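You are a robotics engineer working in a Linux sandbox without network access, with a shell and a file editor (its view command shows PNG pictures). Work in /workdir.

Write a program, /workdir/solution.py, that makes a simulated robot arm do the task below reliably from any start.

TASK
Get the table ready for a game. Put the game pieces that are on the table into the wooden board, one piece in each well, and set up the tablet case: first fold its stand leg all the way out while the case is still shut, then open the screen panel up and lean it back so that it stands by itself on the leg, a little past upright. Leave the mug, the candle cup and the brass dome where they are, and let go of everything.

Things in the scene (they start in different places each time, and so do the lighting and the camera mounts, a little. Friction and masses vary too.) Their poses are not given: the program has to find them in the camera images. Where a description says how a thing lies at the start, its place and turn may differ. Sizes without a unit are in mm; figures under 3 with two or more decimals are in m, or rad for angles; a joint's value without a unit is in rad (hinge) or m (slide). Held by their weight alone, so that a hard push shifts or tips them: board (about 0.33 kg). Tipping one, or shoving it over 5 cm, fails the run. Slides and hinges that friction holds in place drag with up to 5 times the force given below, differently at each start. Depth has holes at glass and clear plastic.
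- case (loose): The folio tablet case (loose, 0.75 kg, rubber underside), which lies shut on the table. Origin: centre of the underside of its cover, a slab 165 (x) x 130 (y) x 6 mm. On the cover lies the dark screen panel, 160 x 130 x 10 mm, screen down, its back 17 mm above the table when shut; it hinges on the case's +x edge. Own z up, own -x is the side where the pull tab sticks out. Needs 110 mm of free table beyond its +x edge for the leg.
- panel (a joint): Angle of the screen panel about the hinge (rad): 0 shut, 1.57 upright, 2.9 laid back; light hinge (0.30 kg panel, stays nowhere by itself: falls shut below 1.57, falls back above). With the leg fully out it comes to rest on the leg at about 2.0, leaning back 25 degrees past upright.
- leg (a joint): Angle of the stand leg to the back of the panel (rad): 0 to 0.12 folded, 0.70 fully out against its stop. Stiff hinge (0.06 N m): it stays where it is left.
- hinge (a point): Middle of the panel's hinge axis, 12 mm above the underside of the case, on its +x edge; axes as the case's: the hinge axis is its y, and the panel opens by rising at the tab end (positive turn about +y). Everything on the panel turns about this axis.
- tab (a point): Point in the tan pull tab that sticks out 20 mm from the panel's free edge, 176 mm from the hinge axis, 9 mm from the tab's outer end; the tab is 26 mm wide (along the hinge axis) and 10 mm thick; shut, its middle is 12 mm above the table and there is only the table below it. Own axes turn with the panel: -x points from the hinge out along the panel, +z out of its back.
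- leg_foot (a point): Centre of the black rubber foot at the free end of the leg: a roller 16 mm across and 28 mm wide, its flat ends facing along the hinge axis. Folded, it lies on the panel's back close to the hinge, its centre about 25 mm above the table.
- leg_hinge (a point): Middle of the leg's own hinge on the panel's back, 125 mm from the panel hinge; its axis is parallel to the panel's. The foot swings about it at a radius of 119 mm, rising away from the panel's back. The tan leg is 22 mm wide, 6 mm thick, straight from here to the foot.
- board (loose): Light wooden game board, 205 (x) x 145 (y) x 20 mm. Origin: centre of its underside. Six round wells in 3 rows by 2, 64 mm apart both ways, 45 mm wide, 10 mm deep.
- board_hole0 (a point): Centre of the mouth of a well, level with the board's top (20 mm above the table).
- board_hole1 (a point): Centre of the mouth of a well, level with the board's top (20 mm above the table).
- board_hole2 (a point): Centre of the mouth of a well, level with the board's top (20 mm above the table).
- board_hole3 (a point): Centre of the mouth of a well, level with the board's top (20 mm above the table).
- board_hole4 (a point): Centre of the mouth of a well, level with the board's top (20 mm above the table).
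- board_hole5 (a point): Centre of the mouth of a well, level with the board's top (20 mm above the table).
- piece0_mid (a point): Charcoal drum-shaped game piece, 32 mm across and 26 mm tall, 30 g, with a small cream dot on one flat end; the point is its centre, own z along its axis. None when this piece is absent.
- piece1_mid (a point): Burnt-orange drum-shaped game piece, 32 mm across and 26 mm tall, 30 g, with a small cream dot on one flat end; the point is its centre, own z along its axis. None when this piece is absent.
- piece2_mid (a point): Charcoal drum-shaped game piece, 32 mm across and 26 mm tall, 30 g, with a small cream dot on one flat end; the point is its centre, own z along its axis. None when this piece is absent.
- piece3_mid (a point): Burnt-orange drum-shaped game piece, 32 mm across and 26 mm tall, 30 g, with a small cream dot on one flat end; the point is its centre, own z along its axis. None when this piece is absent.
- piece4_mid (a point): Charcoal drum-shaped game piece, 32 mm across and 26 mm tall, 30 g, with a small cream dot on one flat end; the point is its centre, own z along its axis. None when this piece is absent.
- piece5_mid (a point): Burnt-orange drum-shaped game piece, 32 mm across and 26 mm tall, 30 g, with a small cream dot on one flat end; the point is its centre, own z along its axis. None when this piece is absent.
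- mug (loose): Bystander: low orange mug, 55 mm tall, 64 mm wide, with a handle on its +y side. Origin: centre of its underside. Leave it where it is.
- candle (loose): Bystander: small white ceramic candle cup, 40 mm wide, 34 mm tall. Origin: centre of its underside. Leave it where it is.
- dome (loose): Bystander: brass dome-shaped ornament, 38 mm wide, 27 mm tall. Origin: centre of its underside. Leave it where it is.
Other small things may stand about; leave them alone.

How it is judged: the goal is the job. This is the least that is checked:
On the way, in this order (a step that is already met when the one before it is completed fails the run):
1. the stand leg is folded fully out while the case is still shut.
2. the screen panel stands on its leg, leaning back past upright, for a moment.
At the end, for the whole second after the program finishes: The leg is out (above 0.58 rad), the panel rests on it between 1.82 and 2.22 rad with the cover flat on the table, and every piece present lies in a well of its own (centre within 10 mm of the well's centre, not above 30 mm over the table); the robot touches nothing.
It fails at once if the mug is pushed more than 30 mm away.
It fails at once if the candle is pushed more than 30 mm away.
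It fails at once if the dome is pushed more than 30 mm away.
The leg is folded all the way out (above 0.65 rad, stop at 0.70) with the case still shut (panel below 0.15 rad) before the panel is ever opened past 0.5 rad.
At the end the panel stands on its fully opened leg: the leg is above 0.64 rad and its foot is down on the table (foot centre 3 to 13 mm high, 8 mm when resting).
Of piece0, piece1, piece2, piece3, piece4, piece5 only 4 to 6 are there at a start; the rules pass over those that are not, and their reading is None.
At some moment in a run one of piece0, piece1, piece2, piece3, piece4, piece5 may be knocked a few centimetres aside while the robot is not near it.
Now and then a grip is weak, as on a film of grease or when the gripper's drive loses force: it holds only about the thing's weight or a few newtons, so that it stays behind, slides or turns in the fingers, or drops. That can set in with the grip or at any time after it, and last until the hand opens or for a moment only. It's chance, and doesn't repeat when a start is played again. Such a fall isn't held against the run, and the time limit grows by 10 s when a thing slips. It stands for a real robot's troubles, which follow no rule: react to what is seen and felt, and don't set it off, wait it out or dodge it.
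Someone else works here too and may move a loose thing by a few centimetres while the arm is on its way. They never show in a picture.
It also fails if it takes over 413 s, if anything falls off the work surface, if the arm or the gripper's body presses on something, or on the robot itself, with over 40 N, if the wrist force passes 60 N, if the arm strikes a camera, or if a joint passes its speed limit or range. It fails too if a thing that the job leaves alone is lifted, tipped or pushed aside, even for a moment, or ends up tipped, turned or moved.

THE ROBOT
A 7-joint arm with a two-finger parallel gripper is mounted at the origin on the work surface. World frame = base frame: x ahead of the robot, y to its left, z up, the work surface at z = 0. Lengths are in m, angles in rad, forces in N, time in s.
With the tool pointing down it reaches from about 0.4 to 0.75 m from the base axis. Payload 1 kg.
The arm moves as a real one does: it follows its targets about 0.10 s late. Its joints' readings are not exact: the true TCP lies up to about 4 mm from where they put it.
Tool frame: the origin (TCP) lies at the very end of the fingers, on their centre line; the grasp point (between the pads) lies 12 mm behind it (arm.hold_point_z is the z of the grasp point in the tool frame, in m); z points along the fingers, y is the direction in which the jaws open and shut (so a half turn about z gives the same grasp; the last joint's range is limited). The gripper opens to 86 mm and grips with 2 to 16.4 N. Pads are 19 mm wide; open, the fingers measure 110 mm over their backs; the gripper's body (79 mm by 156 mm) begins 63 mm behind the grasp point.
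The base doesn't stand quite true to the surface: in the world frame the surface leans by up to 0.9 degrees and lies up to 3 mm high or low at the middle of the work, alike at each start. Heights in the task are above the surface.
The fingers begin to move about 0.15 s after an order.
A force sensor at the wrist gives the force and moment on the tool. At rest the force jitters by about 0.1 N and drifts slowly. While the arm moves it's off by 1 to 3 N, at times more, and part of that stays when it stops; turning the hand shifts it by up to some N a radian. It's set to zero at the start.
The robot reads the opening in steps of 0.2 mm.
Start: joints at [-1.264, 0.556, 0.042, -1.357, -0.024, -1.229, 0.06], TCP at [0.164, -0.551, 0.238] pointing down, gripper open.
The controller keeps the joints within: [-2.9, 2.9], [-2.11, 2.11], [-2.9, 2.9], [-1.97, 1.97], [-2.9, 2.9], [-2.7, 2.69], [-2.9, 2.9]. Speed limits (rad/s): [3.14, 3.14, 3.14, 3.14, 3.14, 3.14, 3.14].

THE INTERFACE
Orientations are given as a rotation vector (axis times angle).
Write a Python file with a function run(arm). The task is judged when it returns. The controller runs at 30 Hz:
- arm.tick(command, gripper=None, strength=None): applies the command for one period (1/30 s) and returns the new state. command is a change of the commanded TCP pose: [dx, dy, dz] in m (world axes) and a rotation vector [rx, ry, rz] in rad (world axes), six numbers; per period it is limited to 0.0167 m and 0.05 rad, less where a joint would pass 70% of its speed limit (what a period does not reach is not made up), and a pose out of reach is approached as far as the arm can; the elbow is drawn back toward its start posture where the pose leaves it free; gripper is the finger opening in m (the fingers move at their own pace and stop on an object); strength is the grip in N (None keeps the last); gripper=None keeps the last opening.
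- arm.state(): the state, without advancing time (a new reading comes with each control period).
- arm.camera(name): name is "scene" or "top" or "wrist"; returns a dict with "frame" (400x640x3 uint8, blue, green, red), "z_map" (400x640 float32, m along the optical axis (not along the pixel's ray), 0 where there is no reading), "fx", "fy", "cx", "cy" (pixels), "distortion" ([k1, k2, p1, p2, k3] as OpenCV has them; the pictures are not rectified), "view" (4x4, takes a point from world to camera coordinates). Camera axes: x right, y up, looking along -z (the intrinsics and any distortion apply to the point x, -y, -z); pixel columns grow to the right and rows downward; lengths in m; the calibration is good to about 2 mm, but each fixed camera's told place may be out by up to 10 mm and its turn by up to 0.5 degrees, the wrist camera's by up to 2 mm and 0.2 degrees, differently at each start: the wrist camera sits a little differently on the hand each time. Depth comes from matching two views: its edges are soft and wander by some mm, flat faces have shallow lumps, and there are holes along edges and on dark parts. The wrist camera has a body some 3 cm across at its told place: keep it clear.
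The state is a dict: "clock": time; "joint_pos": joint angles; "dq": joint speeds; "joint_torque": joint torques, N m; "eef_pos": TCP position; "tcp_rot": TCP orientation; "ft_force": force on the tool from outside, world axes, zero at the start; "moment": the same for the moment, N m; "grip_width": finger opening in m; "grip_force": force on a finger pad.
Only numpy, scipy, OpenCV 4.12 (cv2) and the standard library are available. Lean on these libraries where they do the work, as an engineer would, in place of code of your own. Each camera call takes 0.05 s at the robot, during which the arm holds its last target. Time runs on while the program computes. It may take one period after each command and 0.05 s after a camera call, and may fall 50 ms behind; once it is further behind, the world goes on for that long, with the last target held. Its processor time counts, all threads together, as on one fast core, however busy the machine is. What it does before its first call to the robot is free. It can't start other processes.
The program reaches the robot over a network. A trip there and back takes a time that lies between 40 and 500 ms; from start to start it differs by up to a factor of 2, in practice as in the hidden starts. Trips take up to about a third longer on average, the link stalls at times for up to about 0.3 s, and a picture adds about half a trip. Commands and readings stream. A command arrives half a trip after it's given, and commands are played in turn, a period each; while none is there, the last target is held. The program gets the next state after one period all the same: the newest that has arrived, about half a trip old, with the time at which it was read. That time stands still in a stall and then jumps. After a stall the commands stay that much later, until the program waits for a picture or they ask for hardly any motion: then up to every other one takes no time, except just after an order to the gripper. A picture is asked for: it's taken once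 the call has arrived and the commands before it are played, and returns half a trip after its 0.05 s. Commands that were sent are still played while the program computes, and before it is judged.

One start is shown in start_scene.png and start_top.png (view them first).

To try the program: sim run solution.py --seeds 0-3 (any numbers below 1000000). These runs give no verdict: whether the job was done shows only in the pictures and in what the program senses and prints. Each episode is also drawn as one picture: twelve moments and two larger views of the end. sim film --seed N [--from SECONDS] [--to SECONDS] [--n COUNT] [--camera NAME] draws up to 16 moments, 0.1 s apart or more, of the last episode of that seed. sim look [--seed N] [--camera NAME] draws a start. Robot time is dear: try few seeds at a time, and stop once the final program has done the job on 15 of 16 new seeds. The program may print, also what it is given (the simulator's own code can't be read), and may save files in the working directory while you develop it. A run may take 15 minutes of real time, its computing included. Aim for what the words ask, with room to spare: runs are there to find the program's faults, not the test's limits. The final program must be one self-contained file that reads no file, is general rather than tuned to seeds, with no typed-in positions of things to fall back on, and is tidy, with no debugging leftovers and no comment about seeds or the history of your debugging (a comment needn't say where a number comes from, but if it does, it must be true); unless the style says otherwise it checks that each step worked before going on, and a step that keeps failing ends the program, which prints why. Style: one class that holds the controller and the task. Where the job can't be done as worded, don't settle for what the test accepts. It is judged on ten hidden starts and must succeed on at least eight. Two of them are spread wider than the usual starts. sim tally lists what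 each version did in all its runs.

View /workdir/start_scene.png

View /workdir/start_top.png

```bash
cd /workdir; ls -la; sim --help; sim run --help; sim film --help; sim look --help; nproc; python3 -V
```

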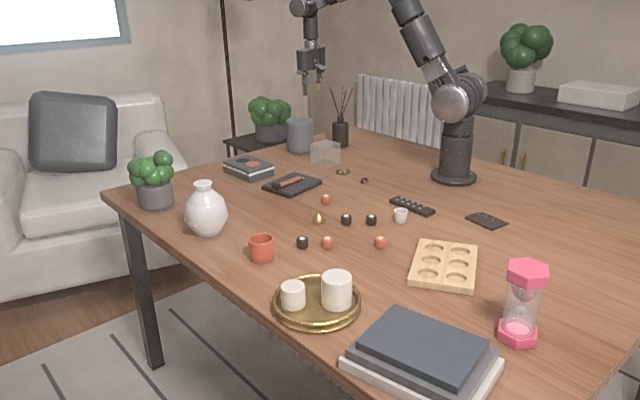

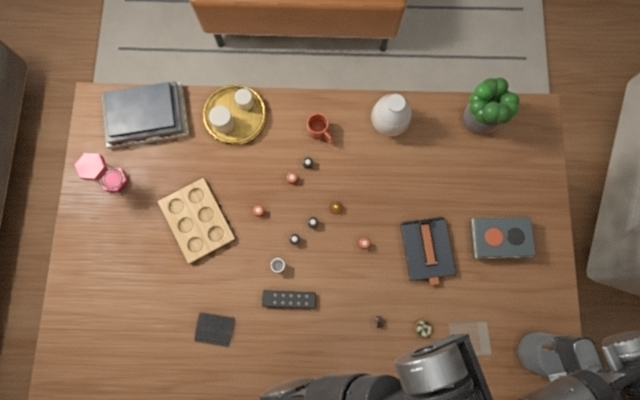

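```text
total 676
drwxr-xr-x  3 agent agent   4096 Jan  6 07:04 .
drwxr-xr-x 23 root  root    4096 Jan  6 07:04 ..
drwxr-xr-x  2 agent agent   4096 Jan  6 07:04 pics
-rw-r--r--  1 agent agent 353722 Jan  1  1970 start_scene.png
-rw-r--r--  1 agent agent 320903 Jan  1  1970 start_top.png
usage: sim [-h] {run,look,film,tally} ...

positional arguments:
  {run,look,film,tally}

options:
  -h, --help            show this help message and exit
usage: sim run [-h] [--seeds SEEDS] [--film] program

positional arguments:
  program

options:
  -h, --help     show this help message and exit
  --seeds SEEDS
  --film
usage: sim film [-h] [--seed SEED] [--from START] [--to STOP] [--n N]
                [--camera CAMERA]

options:
  -h, --help       show this help message and exit
  --seed SEED
  --from START
  --to STOP
  --n N
  --camera CAMERA
usage: sim look [-h] [--seed SEED] [--camera CAMERA]

options:
  -h, --help       show this help message and exit
  --seed SEED
  --camera CAMERA
4
Python 3.13.15
```

```bash
cd /workdir; for s in 1 2 3 4 5 6; do sim look --seed $s --camera top; done; sim look --seed 1 --camera wrist; ls -la pics; sim tally; python3 -c "import cv2,scipy,numpy;print(cv2.__version__,scipy.__version__,numpy.__version__)"; python3 -c "import matplotlib"
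```

```text
picture: /workdir/pics/look_1.png
picture: /workdir/pics/look_2.png
picture: /workdir/pics/look_3.png
picture: /workdir/pics/look_4.png
picture: /workdir/pics/look_5.png
picture: /workdir/pics/look_6.png
picture: /workdir/pics/look_7.png
total 2236
drwxr-xr-x 2 agent agent   4096 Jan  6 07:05 .
drwxr-xr-x 3 agent agent   4096 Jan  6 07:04 ..
-rw-r--r-- 1 agent agent 317308 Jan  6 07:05 look_1.png
-rw-r--r-- 1 agent agent 327644 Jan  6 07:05 look_2.png
-rw-r--r-- 1 agent agent 318183 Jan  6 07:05 look_3.png
-rw-r--r-- 1 agent agent 318352 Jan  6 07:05 look_4.png
-rw-r--r-- 1 agent agent 326377 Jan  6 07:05 look_5.png
-rw-r--r-- 1 agent agent 320916 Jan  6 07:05 look_6.png
-rw-r--r-- 1 agent agent 341313 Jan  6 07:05 look_7.png
no runs yet
4.12.0 1.16.1 2.3.5
Traceback (most recent call last):
  File "<string>", line 1, in <module>
    import matplotlib
ModuleNotFoundError: No module named 'matplotlib'
```

```bash
cd /workdir; python3 -c "
import cv2,numpy as np
I=[cv2.imread(f'pics/look_{i}.png') for i in range(1,8)]
print([i.shape for i in I])
cv2.imwrite('m.png',np.vstack([np.hstack(I[0:2]),np.hstack(I[2:4]),np.hstack(I[4:6])]))"
```

View /workdir/m.png

View /workdir/pics/look_7.png

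```text
[(400, 640, 3), (400, 640, 3), (400, 640, 3), (400, 640, 3), (400, 640, 3), (400, 640, 3), (400, 640, 3)]
```

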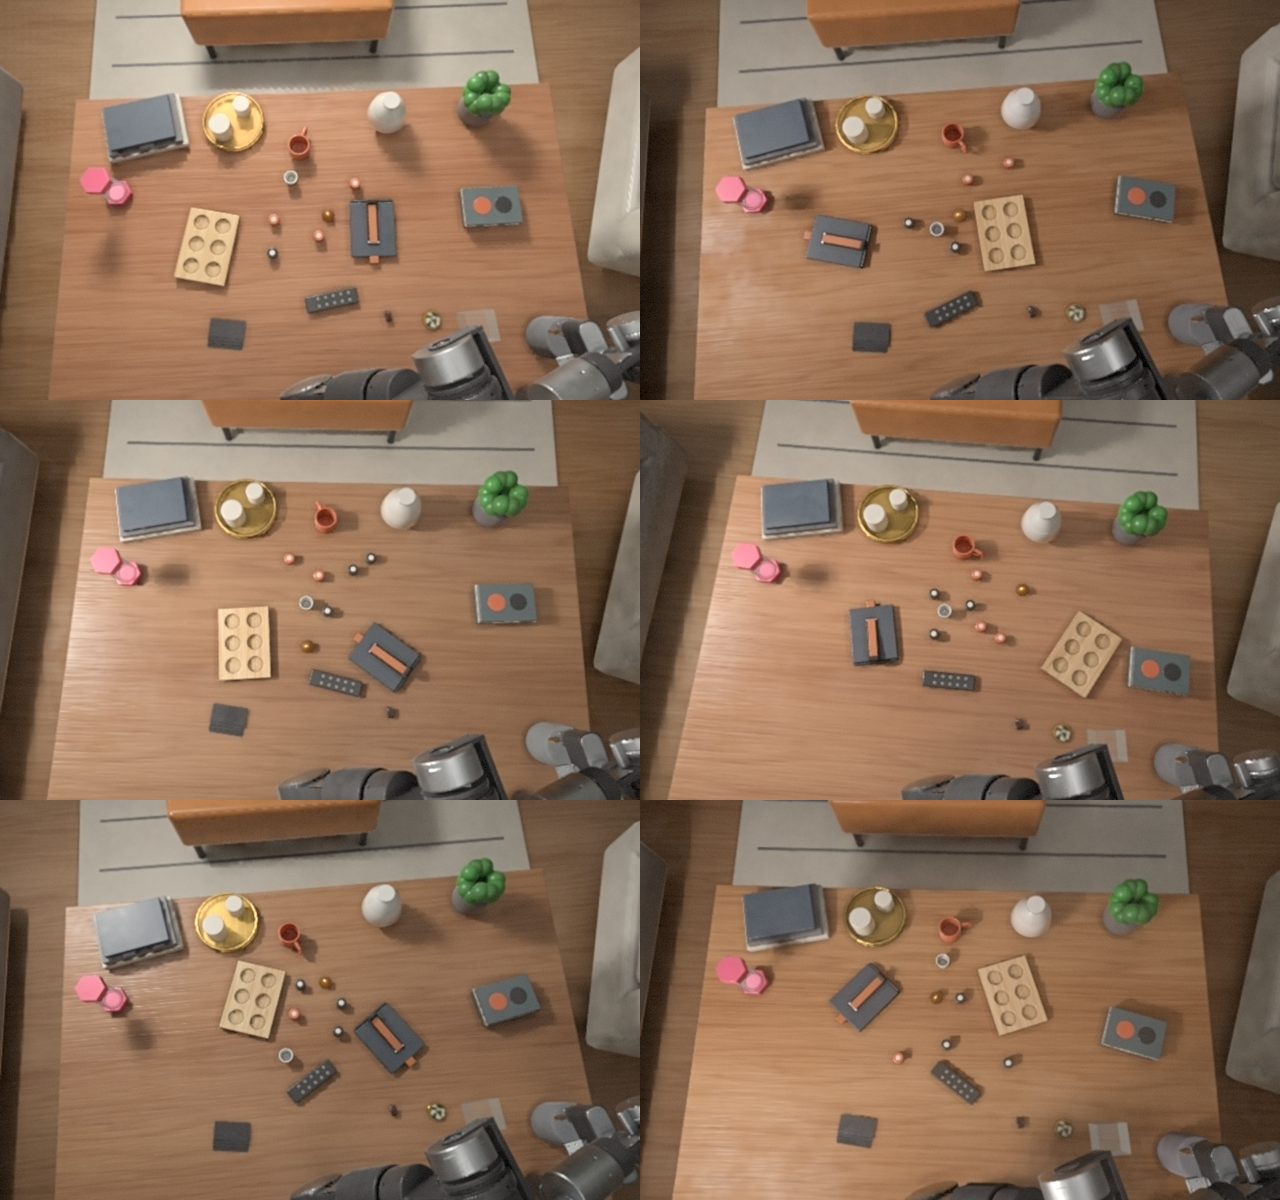

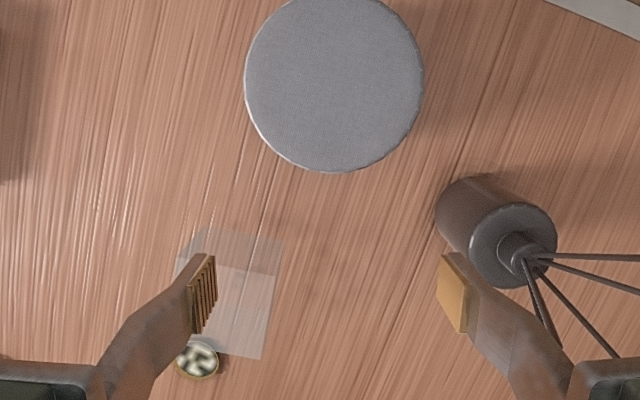

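```bash
cd /workdir; mkdir -p data; cat > probe.py <<'E'
import numpy as np, pickle, time
from scipy.spatial.transform import Rotation as R
def run(arm):
    log=[];pics=[]
    s=arm.state(); print(s, arm.hold_point_z, [a for a in dir(arm) if a[0]!='_'])
    def snap(n):
        t=arm.state()['clock']; c=arm.camera(n); st=arm.state(); pics.append((n,c,st)); print(n,t,st['clock'])
    for n in ('top','scene','wrist'): snap(n)
    P=np.array(s['eef_pos']); Q=R.from_rotvec(s['tcp_rot'])
    def go(p,q,T,g=None):
        nonlocal P,Q
        p=np.array(p);n=int(T*30); dp=p-P; dr=(q*Q.inv()).as_rotvec(); u0=0
        for i in range(1,n+1):
            u=i/n; u=u*u*(3-2*u)
            c=np.r_[dp,dr]*(u-u0); u0=u
            log.append((c,arm.tick(c,gripper=g)))
        for i in range(25): log.append((np.zeros(6),arm.tick(np.zeros(6))))
        P,Q=p,q; s=log[-1][1]
        print(round(s['clock'],2),np.round(s['eef_pos']-P,4),np.round((R.from_rotvec(s['tcp_rot'])*Q.inv()).as_rotvec(),4),np.round(s['joint_pos'],2),np.round(s['ft_force'],2),s['grip_width'])
    Q0=Q; Z=lambda a:R.from_rotvec([0,0,a])
    go(P+[0,0,.1],Q,1)
    go([.42,-.35,.33],Z(.6)*Q0,2); snap('wrist')
    go([.52,-.15,.25],Z(1.28)*Q0,2); snap('wrist'); snap('top')
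    go([.52,-.15,.15],Z(1.28)*Q0,1); snap('wrist')
    go([.52,-.15,.15],Z(2.8)*Q0,2,0.0); snap('wrist')
    go([.55,.05,.2],Z(1.28)*Q0,2,0.04); snap('wrist')
    go([.55,.3,.2],Z(1.28)*Q0,2,0.086); snap('wrist')
    go([.5,.2,.25],R.from_rotvec([.6,0,0])*Z(1.28)*Q0,2); snap('wrist'); snap('scene')
    go([.5,.0,.25],R.from_rotvec([0,-.7,0])*Z(1.28)*Q0,2); snap('wrist'); snap('scene')
    go([.45,.0,.25],R.from_rotvec([-.4,.5,0])*Z(0.5)*Q0,2.5); snap('wrist'); snap('scene')
    pickle.dump((log,pics),open('/workdir/data/probe.pk','wb'))
E
time sim run probe.py --seeds 1
```

```text
seed 1: ran (38.68 s, 0.07 s of it while the program computed)
  peaks (forces smoothed over 0.04 s; joint_speed as a share of its limit): {'wrist_N': 1.0, 'joint_speed': 0.49}; upsets: ['piece3 knocked at 35.9 s']
  printed:
    {'clock': 0.0, 'joint_pos': array([-1.26486154,  0.55587944,  0.04335136, -1.36549606, -0.02173835,
           -1.22932371,  0.06029432]), 'dq': array([-0.00392805, -0.00020372, -0.00048692,  0.00122375, -0.00121363,
            0.00016714,  0.00076698]), 'joint_torque': array([ 3.37899349e-01, -3.99554593e+01, -1.53233193e+00,  9.04792522e+00,
           -5.98874458e-01, -1.00540049e-02,  8.03609978e-03]), 'eef_pos': array([ 0.16400396, -0.54732892,  0.23546397]), 'tcp_rot': array([-2.51362262,  1.87317867,  0.00915638]), 'ft_force': array([0., 0., 0.]), 'moment': array([ 0.00316158, -0.00723356,  0.00214012]), 'grip_force': 0.0, 'grip_width': 0.085478} -0.0115 ['PlanningError', 'camera', 'hold_point_z', 'state', 'tick']
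    top 0.0 0.4083
    scene 0.4083 1.0167
    wrist 1.0167 1.7
    3.51 [ 0.0002 -0.0034  0.0028] [-0.0081 -0.0005 -0.0001] [-1.28  0.5   0.08 -1.16 -0.04 -1.49  0.07] [-0.03  0.36 -0.13] 0.085478
    6.35 [ 0.0004 -0.0039  0.0031] [-0.0081 -0.005   0.0002] [-0.78  0.42  0.19 -1.3  -0.08 -1.43  0.09] [ 0.35  0.74 -0.27] 0.085478
    wrist 6.35 7.0583
    9.88 [-0.0009 -0.0034  0.0019] [-0.0021 -0.0055  0.0015] [-0.37  0.45  0.19 -1.49 -0.09 -1.21 -0.17] [0.57 1.58 0.18] 0.085478
    wrist 9.875 10.5583
    top 10.5583 11.2
    13.02 [-0.0008 -0.0033  0.0025] [-0.0014 -0.0067  0.0001] [-0.29  0.57  0.08 -1.61 -0.05 -0.97 -0.2 ] [0.38 1.23 0.05] 0.085478
    wrist 13.0167 13.6667
    16.52 [-0.002  -0.0033  0.0015] [0.0098 0.0029 0.0001] [-0.41  0.54  0.25 -1.66 -0.16 -0.97 -1.63] [-1.32  2.33 -0.44] 0.000474
    wrist 16.525 17.1917
    20.02 [ 0.0015 -0.0027  0.0018] [-0.0023 -0.0086  0.0007] [ 0.2   0.58 -0.12 -1.45  0.07 -1.12  0.07] [ 0.58  1.51 -0.11] 0.039973999999999996
    wrist 20.0167 20.675
    23.52 [-0.0001 -0.0024  0.0027] [-0.0022 -0.0085  0.0021] [ 0.51  0.69  0.04 -1.22 -0.03 -1.23  0.55] [0.7  1.53 0.08] 0.085478
    wrist 23.525 24.225
    27.06 [ 0.0004 -0.0036  0.0041] [-0.0018 -0.0095 -0.0048] [-0.04  0.42  0.17 -1.62  0.6  -1.11 -0.16] [0.63 1.21 0.17] 0.085478
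    wrist 27.0583 27.6917
    scene 27.6917 28.3333
    31.18 [ 0.0006 -0.003   0.004 ] [ 0.0002 -0.0106  0.0005] [ 0.75  0.42 -0.92 -1.97  1.13 -0.37 -0.98] [-0.23  1.66  0.52] 0.085478
    wrist 31.1833 31.8333
    scene 31.8333 32.525
    35.86 [ 0.0008 -0.003   0.003 ] [-0.0063 -0.0038  0.006 ] [ 0.55  0.94 -0.75 -1.16  0.15 -1.7   0.65] [ 0.8   1.09 -0.38] 0.085478
    wrist 35.8583 36.5167
    scene 36.5167 37.1083
seed 1 drawn, picture: /workdir/pics/film_1_1.png
1 run

real	0m24.831s
user	0m0.028s
sys	0m0.004s
```

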